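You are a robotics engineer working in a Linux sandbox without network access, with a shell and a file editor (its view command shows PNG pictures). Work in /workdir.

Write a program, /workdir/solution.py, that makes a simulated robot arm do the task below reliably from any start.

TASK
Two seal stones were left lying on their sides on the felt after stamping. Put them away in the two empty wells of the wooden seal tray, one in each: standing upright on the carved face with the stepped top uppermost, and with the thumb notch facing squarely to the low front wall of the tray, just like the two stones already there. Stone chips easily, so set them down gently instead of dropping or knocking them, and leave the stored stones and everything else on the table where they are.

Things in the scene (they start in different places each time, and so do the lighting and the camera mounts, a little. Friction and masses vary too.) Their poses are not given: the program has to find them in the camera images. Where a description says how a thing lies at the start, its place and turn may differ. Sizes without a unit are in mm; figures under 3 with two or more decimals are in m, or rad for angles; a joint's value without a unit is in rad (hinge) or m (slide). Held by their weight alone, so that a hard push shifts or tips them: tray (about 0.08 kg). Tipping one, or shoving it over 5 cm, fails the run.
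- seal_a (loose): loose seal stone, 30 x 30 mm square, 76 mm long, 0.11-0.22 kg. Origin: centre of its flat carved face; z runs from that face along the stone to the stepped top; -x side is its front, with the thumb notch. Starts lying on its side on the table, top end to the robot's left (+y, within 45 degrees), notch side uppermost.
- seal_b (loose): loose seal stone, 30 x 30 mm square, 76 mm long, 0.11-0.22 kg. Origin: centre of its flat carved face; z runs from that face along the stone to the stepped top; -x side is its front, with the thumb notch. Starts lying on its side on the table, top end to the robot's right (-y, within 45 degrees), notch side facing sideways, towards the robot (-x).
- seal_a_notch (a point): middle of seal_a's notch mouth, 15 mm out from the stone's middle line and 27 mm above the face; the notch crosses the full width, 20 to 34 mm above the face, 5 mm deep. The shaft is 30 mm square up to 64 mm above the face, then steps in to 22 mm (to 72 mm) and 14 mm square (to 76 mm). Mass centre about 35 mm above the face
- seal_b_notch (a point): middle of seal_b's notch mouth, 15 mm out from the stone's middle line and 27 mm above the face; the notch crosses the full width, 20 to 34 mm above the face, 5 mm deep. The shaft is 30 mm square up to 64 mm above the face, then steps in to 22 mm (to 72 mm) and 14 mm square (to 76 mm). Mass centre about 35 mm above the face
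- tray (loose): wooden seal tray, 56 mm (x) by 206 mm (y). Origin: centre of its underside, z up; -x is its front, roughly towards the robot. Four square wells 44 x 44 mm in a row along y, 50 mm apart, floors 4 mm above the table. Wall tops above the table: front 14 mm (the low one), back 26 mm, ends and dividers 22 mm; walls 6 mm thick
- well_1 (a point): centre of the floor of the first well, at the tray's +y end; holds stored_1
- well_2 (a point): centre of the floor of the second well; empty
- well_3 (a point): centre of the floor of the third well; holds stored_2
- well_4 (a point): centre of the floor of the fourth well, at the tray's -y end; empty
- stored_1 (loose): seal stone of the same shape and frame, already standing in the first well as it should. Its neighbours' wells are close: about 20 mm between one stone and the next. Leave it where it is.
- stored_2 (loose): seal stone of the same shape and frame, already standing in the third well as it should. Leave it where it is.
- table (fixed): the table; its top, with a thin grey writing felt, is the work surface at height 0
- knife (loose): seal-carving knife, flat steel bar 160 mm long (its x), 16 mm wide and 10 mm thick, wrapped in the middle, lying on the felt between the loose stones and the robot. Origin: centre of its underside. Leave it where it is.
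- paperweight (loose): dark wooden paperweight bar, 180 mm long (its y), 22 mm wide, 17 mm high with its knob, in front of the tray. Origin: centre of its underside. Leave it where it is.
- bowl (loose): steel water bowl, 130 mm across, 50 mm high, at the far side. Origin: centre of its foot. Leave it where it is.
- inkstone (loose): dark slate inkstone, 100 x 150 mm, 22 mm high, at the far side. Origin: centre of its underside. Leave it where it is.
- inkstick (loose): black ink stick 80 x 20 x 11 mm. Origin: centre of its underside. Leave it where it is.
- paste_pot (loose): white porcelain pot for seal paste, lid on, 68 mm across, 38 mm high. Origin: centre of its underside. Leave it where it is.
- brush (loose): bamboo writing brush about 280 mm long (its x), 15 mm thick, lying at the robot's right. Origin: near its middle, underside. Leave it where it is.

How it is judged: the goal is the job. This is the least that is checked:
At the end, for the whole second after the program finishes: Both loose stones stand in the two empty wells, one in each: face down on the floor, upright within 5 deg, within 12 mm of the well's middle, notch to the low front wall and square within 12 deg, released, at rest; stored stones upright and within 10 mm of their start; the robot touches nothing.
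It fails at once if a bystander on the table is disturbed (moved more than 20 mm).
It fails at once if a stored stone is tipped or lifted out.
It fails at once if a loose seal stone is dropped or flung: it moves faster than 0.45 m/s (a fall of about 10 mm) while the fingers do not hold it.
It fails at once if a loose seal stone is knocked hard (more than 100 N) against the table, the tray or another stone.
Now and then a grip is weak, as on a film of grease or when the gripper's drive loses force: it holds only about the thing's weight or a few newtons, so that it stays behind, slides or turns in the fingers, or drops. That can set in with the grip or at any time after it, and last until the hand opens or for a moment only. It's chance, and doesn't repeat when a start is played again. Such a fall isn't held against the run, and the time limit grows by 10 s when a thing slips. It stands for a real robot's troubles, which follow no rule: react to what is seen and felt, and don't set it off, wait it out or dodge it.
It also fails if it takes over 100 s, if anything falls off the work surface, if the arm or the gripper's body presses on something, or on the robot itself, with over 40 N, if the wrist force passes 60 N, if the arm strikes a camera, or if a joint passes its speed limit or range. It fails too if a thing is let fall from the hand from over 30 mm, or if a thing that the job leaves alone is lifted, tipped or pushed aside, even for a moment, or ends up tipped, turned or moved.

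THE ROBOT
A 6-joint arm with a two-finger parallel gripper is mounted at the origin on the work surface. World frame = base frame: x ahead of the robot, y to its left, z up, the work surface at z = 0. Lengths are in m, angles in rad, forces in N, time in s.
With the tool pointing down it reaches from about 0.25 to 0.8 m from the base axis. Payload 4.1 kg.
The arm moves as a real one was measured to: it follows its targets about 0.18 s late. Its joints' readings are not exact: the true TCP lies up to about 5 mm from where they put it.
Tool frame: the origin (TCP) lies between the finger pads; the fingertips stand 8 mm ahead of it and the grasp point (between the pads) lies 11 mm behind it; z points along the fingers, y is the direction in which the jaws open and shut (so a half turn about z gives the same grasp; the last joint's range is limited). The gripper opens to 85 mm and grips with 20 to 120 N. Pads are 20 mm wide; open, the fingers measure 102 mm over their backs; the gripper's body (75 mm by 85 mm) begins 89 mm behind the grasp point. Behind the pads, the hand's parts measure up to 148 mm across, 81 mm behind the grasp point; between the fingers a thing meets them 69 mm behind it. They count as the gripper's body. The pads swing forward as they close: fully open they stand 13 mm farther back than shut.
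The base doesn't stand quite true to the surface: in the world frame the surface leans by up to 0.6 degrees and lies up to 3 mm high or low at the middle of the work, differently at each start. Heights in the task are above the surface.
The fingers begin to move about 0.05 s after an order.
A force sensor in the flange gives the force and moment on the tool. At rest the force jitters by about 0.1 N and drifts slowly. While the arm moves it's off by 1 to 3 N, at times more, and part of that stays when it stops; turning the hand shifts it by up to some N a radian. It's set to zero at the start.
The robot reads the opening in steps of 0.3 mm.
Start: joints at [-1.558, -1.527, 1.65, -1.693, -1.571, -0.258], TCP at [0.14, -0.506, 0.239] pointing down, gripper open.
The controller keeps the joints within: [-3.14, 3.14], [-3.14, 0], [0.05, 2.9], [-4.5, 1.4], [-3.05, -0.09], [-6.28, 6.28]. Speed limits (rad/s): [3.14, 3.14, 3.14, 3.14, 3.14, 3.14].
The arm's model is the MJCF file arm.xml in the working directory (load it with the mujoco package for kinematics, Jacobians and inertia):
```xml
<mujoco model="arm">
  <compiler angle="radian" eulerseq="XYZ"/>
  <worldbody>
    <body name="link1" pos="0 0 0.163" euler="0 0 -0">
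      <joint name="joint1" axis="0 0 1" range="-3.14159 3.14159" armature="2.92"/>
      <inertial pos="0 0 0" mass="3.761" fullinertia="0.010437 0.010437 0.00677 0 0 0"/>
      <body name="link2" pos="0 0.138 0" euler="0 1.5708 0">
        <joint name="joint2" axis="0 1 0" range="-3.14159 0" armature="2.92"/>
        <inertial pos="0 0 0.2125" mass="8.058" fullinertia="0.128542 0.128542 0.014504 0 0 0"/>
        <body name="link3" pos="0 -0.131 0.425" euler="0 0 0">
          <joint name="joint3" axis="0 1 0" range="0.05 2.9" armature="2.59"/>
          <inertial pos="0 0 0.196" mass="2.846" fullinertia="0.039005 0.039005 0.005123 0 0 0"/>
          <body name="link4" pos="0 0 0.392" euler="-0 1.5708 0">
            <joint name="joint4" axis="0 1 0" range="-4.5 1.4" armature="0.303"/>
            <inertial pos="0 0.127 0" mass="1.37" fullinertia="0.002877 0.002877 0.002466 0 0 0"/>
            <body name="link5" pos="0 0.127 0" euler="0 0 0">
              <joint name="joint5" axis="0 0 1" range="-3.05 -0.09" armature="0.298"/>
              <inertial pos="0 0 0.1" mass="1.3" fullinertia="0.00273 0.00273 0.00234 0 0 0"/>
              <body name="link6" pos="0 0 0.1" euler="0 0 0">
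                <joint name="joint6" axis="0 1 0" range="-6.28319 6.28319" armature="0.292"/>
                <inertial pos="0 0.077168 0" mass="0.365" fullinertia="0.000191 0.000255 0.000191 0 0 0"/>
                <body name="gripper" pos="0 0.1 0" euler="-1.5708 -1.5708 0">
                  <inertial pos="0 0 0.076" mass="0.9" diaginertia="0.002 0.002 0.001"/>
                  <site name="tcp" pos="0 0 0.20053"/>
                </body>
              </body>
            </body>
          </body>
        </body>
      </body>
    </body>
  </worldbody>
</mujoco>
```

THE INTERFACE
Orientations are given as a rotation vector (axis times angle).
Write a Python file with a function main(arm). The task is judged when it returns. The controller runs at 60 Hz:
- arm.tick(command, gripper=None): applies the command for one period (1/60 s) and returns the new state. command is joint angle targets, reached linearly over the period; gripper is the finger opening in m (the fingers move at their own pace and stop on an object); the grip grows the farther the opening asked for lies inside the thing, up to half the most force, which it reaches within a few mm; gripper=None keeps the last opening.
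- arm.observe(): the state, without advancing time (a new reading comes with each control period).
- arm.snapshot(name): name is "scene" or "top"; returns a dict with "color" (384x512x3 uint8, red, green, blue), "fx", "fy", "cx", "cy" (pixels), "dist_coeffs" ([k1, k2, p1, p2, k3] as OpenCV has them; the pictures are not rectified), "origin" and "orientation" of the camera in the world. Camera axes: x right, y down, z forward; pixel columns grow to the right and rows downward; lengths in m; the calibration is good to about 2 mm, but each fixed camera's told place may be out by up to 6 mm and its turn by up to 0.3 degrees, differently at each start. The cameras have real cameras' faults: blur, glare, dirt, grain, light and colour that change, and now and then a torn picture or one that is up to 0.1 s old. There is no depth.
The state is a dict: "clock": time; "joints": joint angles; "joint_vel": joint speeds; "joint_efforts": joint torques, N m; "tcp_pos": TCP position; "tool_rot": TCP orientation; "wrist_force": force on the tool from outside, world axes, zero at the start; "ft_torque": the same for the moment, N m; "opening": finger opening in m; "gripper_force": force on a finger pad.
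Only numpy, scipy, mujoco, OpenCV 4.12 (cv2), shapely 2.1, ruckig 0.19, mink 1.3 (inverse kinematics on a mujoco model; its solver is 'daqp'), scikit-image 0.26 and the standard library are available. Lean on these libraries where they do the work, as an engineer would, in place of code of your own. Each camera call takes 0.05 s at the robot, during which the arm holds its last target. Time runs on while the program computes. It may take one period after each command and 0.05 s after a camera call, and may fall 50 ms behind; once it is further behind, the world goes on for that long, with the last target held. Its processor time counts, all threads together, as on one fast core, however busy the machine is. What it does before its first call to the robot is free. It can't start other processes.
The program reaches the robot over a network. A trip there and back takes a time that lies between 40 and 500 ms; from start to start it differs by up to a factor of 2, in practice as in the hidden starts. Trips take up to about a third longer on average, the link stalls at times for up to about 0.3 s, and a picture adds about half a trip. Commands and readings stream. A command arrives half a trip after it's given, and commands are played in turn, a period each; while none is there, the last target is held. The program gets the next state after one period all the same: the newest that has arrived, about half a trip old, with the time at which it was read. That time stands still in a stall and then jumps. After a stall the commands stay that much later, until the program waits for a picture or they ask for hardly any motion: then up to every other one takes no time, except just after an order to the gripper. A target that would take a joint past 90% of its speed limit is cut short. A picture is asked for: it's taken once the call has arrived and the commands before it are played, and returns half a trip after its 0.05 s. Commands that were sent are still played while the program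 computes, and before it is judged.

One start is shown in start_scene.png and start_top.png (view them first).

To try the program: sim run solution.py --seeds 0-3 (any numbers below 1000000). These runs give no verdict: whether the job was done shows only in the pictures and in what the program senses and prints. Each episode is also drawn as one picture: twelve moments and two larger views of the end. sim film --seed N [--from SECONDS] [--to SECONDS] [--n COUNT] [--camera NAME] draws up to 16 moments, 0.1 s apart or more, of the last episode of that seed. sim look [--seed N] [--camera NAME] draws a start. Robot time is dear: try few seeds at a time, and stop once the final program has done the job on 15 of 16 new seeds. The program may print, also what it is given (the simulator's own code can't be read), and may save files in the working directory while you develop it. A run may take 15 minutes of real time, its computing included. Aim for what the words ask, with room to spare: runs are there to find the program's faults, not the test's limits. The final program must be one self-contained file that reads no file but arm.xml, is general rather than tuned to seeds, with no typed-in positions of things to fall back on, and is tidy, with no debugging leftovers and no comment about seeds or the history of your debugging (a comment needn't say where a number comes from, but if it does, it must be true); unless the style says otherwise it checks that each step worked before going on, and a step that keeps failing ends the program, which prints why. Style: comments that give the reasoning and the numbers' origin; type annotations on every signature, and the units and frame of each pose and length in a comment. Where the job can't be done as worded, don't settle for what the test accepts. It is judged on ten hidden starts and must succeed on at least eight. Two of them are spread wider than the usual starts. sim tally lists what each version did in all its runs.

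View /workdir/start_scene.png

View /workdir/start_top.png

```bash
cd /workdir; ls -la; sim --help; sim run --help; sim look --help; sim film --help; nproc; python -V
```

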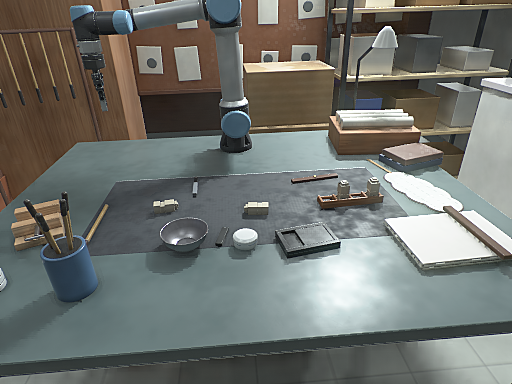

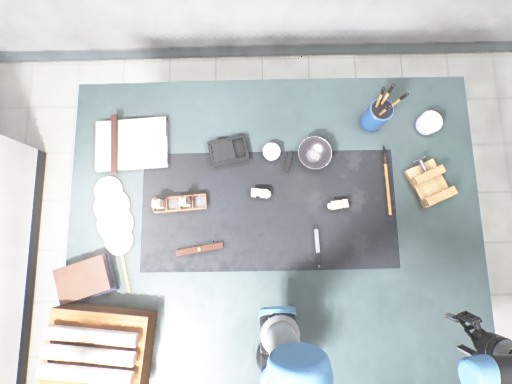

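```text
total 444
drwxr-xr-x  3 agent agent   4096 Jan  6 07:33 .
drwxr-xr-x 23 root  root    4096 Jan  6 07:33 ..
-rw-r--r--  1 agent agent   1909 Jan  1  1970 arm.xml
drwxr-xr-x  2 agent agent   4096 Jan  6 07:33 pics
-rw-r--r--  1 agent agent 258601 Jan  1  1970 start_scene.png
-rw-r--r--  1 agent agent 173125 Jan  1  1970 start_top.png
usage: sim [-h] {run,look,film,tally} ...

positional arguments:
  {run,look,film,tally}

options:
  -h, --help            show this help message and exit
usage: sim run [-h] [--seeds SEEDS] [--film] program

positional arguments:
  program

options:
  -h, --help     show this help message and exit
  --seeds SEEDS
  --film
usage: sim look [-h] [--seed SEED] [--camera CAMERA]

options:
  -h, --help       show this help message and exit
  --seed SEED
  --camera CAMERA
usage: sim film [-h] [--seed SEED] [--from START] [--to STOP] [--n N]
                [--camera CAMERA]

options:
  -h, --help       show this help message and exit
  --seed SEED
  --from START
  --to STOP
  --n N
  --camera CAMERA
4
Python 3.13.15
```

```bash
cd /workdir; mkdir -p data; cat > grab.py <<'E'
import numpy as np, pickle, time, os
def main(arm):
    out={'state':arm.observe(),'scene':[],'top':[]}
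    for i in range(5):
        for n in ('scene','top'):
            out[n].append(arm.snapshot(n))
    print(out['state'], arm.observe()['clock'])
    for n in ('scene','top'):
        print({k:v for k,v in out[n][0].items() if k!='color'})
    k=int(abs(out['top'][0]['origin'][0])*1e7)
    pickle.dump(out,open(f'data/g{k}.pkl','wb')); print(k)
E
time sim run grab.py --seeds 0-3; ls data pics; sim tally
```

```text
seed 0: ran (3.22 s)
  peaks (forces smoothed over 0.04 s; joint_speed as a share of its limit): {'wrist_N': 0.02, 'joint_speed': 0.0}
  printed:
    {'clock': 0.0, 'joints': array([-1.558104, -1.527096,  1.649604, -1.6932  , -1.5708  , -0.258108]), 'joint_vel': array([ 1.57514958e-03, -1.12968301e-03, -2.58758069e-03, -5.82230420e-04,
           -2.40768523e-03,  9.22432844e-05]), 'joint_efforts': array([-4.57310859e-02, -2.45837924e+01, -2.29670858e+01, -2.56603262e+00,
           -9.23672528e-03,  1.84482420e-02]), 'tcp_pos': array([ 0.14043052, -0.50585585,  0.23915472]), 'tool_rot': array([-2.50091114e+00,  1.90119576e+00,  1.05369081e-04]), 'wrist_force': array([0., 0., 0.]), 'ft_torque': array([-4.10507518e-05, -5.77597192e-04,  3.49394548e-04]), 'gripper_force': 0.0, 'opening': 0.085273} 1.8667
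    {'fx': 340.168, 'fy': 340.168, 'cx': 253.92399999999998, 'cy': 190.672, 'dist_coeffs': array([0., 0., 0., 0., 0.]), 'origin': array([ 1.51801207, -0.00468126,  0.58166572]), 'orientation': array([-1.58789497, -1.5457915 ,  0.89348516])}
    {'fx': 312.232, 'fy': 311.79200000000003, 'cx': 260.212, 'cy': 192.116, 'dist_coeffs': array([-0.05142,  0.05872, -0.00047,  0.00085, -0.01933]), 'origin': array([0.39746226, 0.01543508, 1.20057306]), 'orientation': array([-2.13057005,  2.14684753, -0.16376965])}
    3974622
seed 1: ran (3.68 s)
  peaks (forces smoothed over 0.04 s; joint_speed as a share of its limit): {'wrist_N': 0.01, 'joint_speed': 0.0}
  printed:
    {'clock': 0.0, 'joints': array([-1.558104, -1.527096,  1.649604, -1.6932  , -1.5708  , -0.258096]), 'joint_vel': array([-0.00044261,  0.00052764, -0.00252496,  0.00012531,  0.00280719,
            0.00219125]), 'joint_efforts': array([  0.2664521 , -24.88687732, -22.91883062,  -2.5490639 ,
             0.05565064,   0.04295555]), 'tcp_pos': array([ 0.14043052, -0.50585585,  0.23915472]), 'tool_rot': array([-2.50089973e+00,  1.90121076e+00,  1.05369835e-04]), 'wrist_force': array([0., 0., 0.]), 'ft_torque': array([0.00669468, 0.00446286, 0.00252263]), 'gripper_force': 0.0, 'opening': 0.085273} 2.325
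    {'fx': 340.168, 'fy': 340.168, 'cx': 253.92399999999998, 'cy': 190.672, 'dist_coeffs': array([0., 0., 0., 0., 0.]), 'origin': array([ 1.52514267, -0.02256314,  0.53297534]), 'orientation': array([-1.58555615, -1.49414292,  0.90228775])}
    {'fx': 312.232, 'fy': 311.79200000000003, 'cx': 260.212, 'cy': 192.116, 'dist_coeffs': array([-0.05142,  0.05872, -0.00047,  0.00085, -0.01933]), 'origin': array([0.3898526 , 0.0333588 , 1.22039914]), 'orientation': array([-2.11737008,  2.16062824, -0.16577123])}
    3898525
seed 2: ran (3.1 s)
  peaks (forces smoothed over 0.04 s; joint_speed as a share of its limit): {'wrist_N': 0.02, 'joint_speed': 0.0}
  printed:
    {'clock': 0.0, 'joints': array([-1.558092, -1.527096,  1.649604, -1.6932  , -1.5708  , -0.258096]), 'joint_vel': array([-0.00089535, -0.00109412,  0.00124196,  0.00162565,  0.00121298,
           -0.00214448]), 'joint_efforts': array([-1.16200681e-01, -2.46295921e+01, -2.29742230e+01, -2.56923438e+00,
           -8.32727594e-03, -3.32623147e-02]), 'tcp_pos': array([ 0.14043659, -0.50585416,  0.23915472]), 'tool_rot': array([-2.50091114e+00,  1.90119576e+00,  1.05370588e-04]), 'wrist_force': array([0., 0., 0.]), 'ft_torque': array([-0.00010277,  0.00097259,  0.00073342]), 'gripper_force': 0.0, 'opening': 0.085273} 1.7583
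    {'fx': 340.168, 'fy': 340.168, 'cx': 253.92399999999998, 'cy': 190.672, 'dist_coeffs': array([0., 0., 0., 0., 0.]), 'origin': array([1.53621948e+00, 7.90480200e-04, 5.66019879e-01]), 'orientation': array([-1.59687689, -1.5425252 ,  0.92451704])}
    {'fx': 312.232, 'fy': 311.79200000000003, 'cx': 260.212, 'cy': 192.116, 'dist_coeffs': array([-0.05142,  0.05872, -0.00047,  0.00085, -0.01933]), 'origin': array([0.38902536, 0.04115415, 1.22349029]), 'orientation': array([-2.1625888 ,  2.12820311, -0.19429598])}
    3890253
seed 3: ran (3.04 s)
  peaks (forces smoothed over 0.04 s; joint_speed as a share of its limit): {'wrist_N': 0.03, 'joint_speed': 0.0}
  printed:
    {'clock': 0.0, 'joints': array([-1.558104, -1.527096,  1.649604, -1.6932  , -1.5708  , -0.258096]), 'joint_vel': array([-0.00139246,  0.00122235, -0.00025663,  0.00121845, -0.00142448,
           -0.00112809]), 'joint_efforts': array([-2.88343172e-01, -2.48691039e+01, -2.29663823e+01, -2.51036286e+00,
           -1.00055212e-04, -6.47447345e-03]), 'tcp_pos': array([ 0.14043052, -0.50585585,  0.23915472]), 'tool_rot': array([-2.50089973e+00,  1.90121076e+00,  1.05369835e-04]), 'wrist_force': array([0., 0., 0.]), 'ft_torque': array([-0.00527035,  0.00082548,  0.00401772]), 'gripper_force': 0.0, 'opening': 0.085273} 1.7
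    {'fx': 340.168, 'fy': 340.168, 'cx': 253.92399999999998, 'cy': 190.672, 'dist_coeffs': array([0., 0., 0., 0., 0.]), 'origin': array([ 1.53078774, -0.0123657 ,  0.57347738]), 'orientation': array([-1.60386609, -1.54366885,  0.90326182])}
    {'fx': 312.232, 'fy': 311.79200000000003, 'cx': 260.212, 'cy': 192.116, 'dist_coeffs': array([-0.05142,  0.05872, -0.00047,  0.00085, -0.01933]), 'origin': array([0.3920683 , 0.02932629, 1.22114485]), 'orientation': array([-2.16752747,  2.11898456, -0.13877731])}
    3920683
4 run
data:
g3890253.pkl
g3898525.pkl
g3920683.pkl
g3974622.pkl

pics:
version 1, grab.py: 4 runs, on seeds 0-3; peak wrist force 0 N, highest fall 0 mm, largest shift of a thing to be left alone 0 mm
The program as it stands hasn't run.

real	0m12.410s
user	0m0.035s
sys	0m0.005s
```

```bash
cd /workdir; cat > v1.py <<'E'
import numpy as np, pickle, cv2, glob
from scipy.spatial.transform import Rotation as R
def proj(c,P):
    Rm=R.from_rotvec(c['orientation']).as_matrix()
    K=np.array([[c['fx'],0,c['cx']],[0,c['fy'],c['cy']],[0,0,1]])
    Pc=(np.atleast_2d(P)-c['origin'])@Rm
    return cv2.projectPoints(Pc,np.zeros(3),np.zeros(3),K,c['dist_coeffs'])[0][:,0]
ims=[];ims2=[]
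for k in (3974622,3898525,3890253,3920683):
    d=pickle.load(open(f'data/g{k}.pkl','rb'))
    t=d['top'][0]['color'];s=d['scene'][0]['color']
    ims.append(cv2.resize(t[140:280,120:400],None,fx=3.5,fy=3.5,interpolation=cv2.INTER_CUBIC))
    ims2.append(cv2.resize(s[150:270,110:430],None,fx=3,fy=3,interpolation=cv2.INTER_CUBIC))
cv2.imwrite('a.png',np.vstack([np.hstack(ims[:2]),np.hstack(ims[2:])])[...,::-1])
cv2.imwrite('b.png',np.vstack([np.hstack(ims2[:2]),np.hstack(ims2[2:])])[...,::-1])
E
python v1.py
```

View /workdir/a.png

View /workdir/b.png

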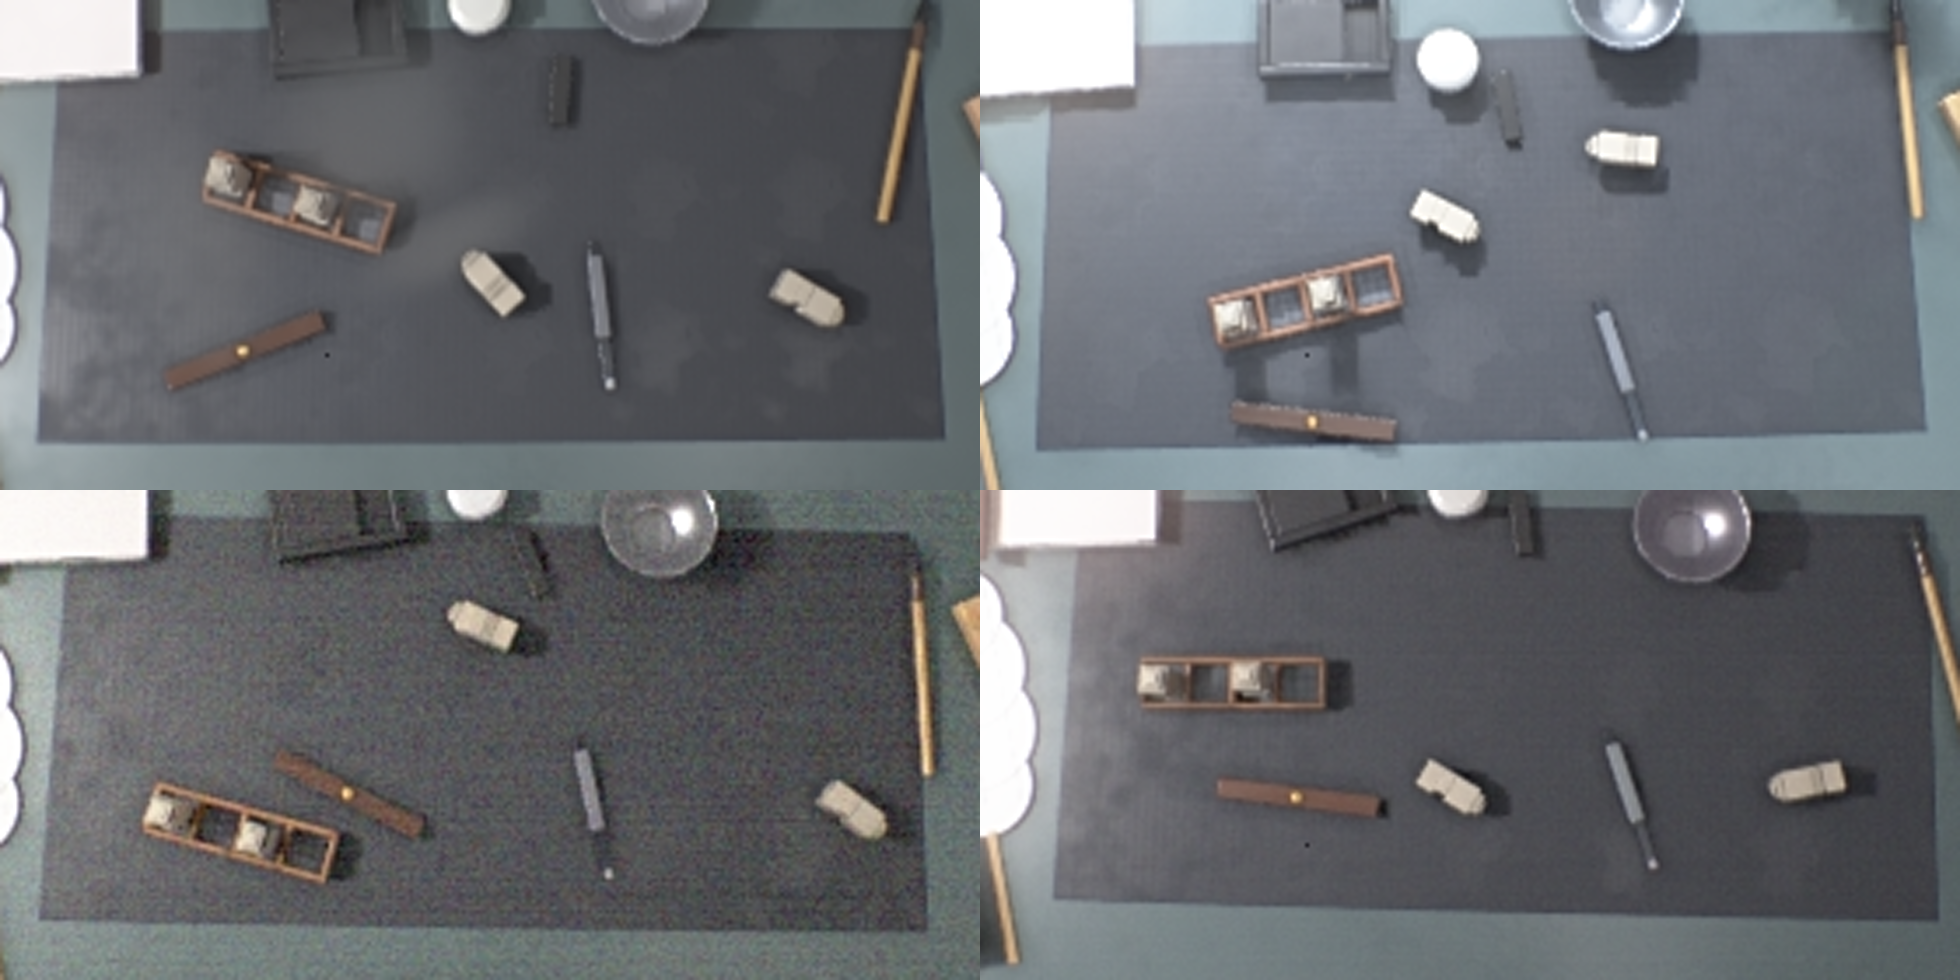

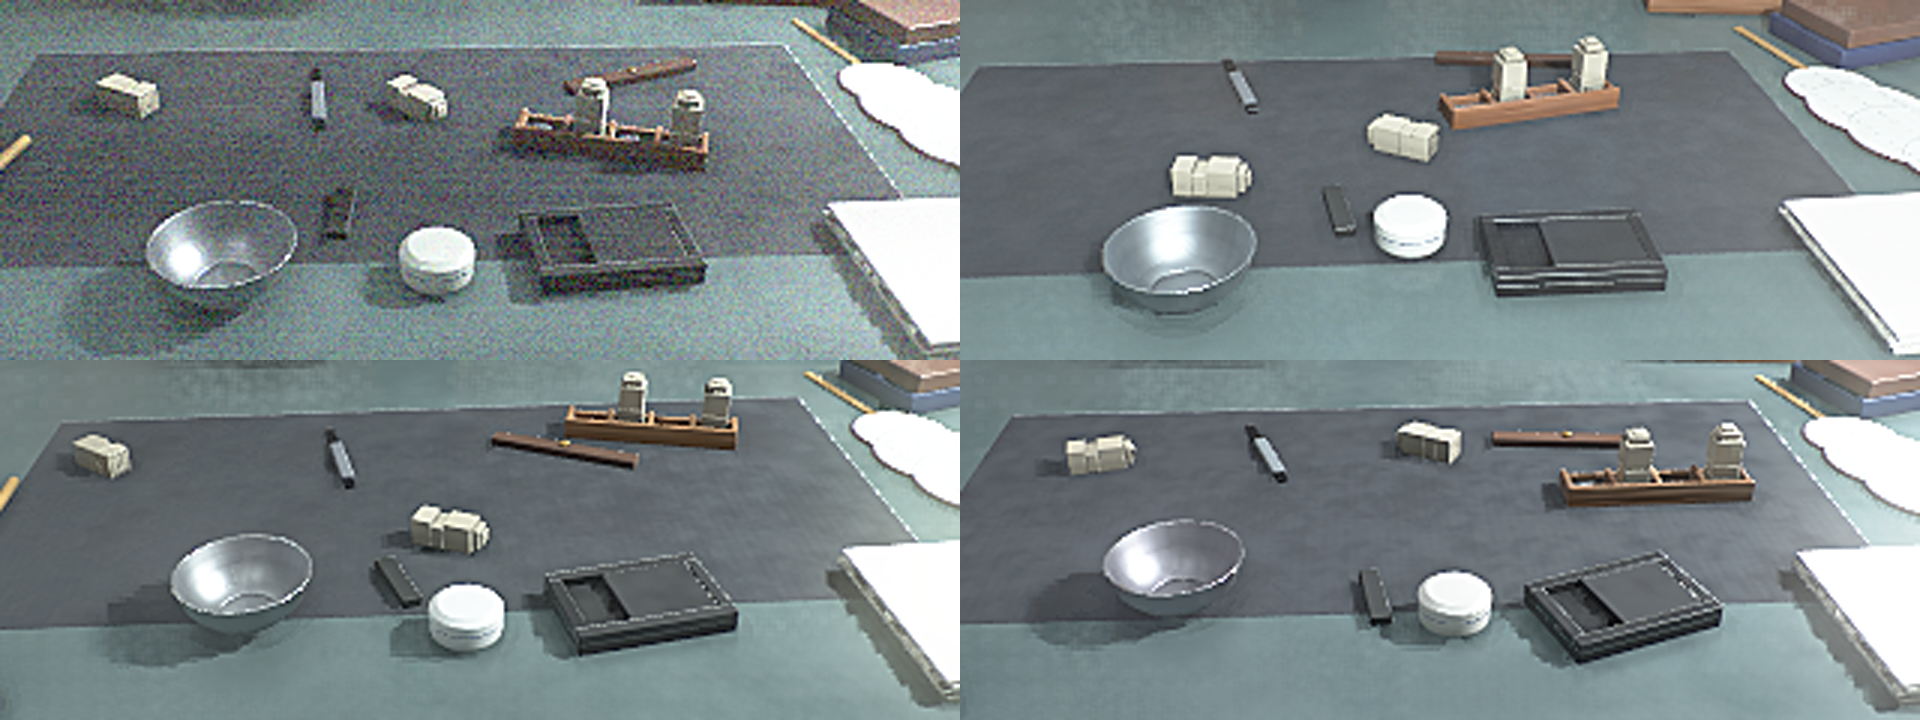

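```bash
cd /workdir; cat > v2.py <<'E'
import numpy as np, pickle, cv2
rows=[]
P={3974622:[('top',261,221),('top',351,225),('top',205,198),('scene',249,182),('scene',152,182),('scene',310,192)],
3898525:[('top',304,183),('top',253,202),('top',213,226),('scene',194,208),('scene',258,195),('scene',295,178)],
3890253:[('top',258,179),('top',363,231),('top',189,238),('scene',260,206),('scene',144,182),('scene',325,168)]}
for k,l in P.items():
    d=pickle.load(open(f'data/g{k}.pkl','rb'))
    r=[]
    for n,u,v in l:
        im=np.mean([s['color'] for s in d[n]],0).astype(np.uint8)
        print(n,[round(float(s['color'].mean()),1) for s in d[n]], np.std(d[n][0]['color'].astype(float)-d[n][1]['color']).round(1))
        r.append(cv2.resize(im[v-20:v+20,u-20:u+20],None,fx=8,fy=8,interpolation=cv2.INTER_NEAREST))
    rows.append(np.hstack(r))
cv2.imwrite('a.png',np.vstack(rows)[...,::-1])
E
python v2.py; time sim look --seed 4 --camera top; ls pics
```

View /workdir/a.png

```text
top [123.4, 125.5, 123.4, 123.4, 123.4] 0.8
top [123.4, 125.5, 123.4, 123.4, 123.4] 0.8
top [123.4, 125.5, 123.4, 123.4, 123.4] 0.8
scene [126.9, 122.2, 123.1, 119.4, 123.2] 21.7
scene [126.9, 122.2, 123.1, 119.4, 123.2] 21.7
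scene [126.9, 122.2, 123.1, 119.4, 123.2] 21.7
top [161.0, 161.0, 157.9, 161.0, 163.8] 0.7
top [161.0, 161.0, 157.9, 161.0, 163.8] 0.7
top [161.0, 161.0, 157.9, 161.0, 163.8] 0.7
scene [140.9, 141.4, 139.9, 140.0, 139.8] 3.4
scene [140.9, 141.4, 139.9, 140.0, 139.8] 3.4
scene [140.9, 141.4, 139.9, 140.0, 139.8] 3.4
top [124.1, 125.7, 123.6, 123.3, 115.8] 7.9
top [124.1, 125.7, 123.6, 123.3, 115.8] 7.9
top [124.1, 125.7, 123.6, 123.3, 115.8] 7.9
scene [125.2, 126.6, 125.0, 124.2, 125.5] 3.3
scene [125.2, 126.6, 125.0, 124.2, 125.5] 3.3
scene [125.2, 126.6, 125.0, 124.2, 125.5] 3.3
picture: /workdir/pics/look_1.png
look_1.png

real	0m3.166s
user	0m0.031s
sys	0m0.012s
```

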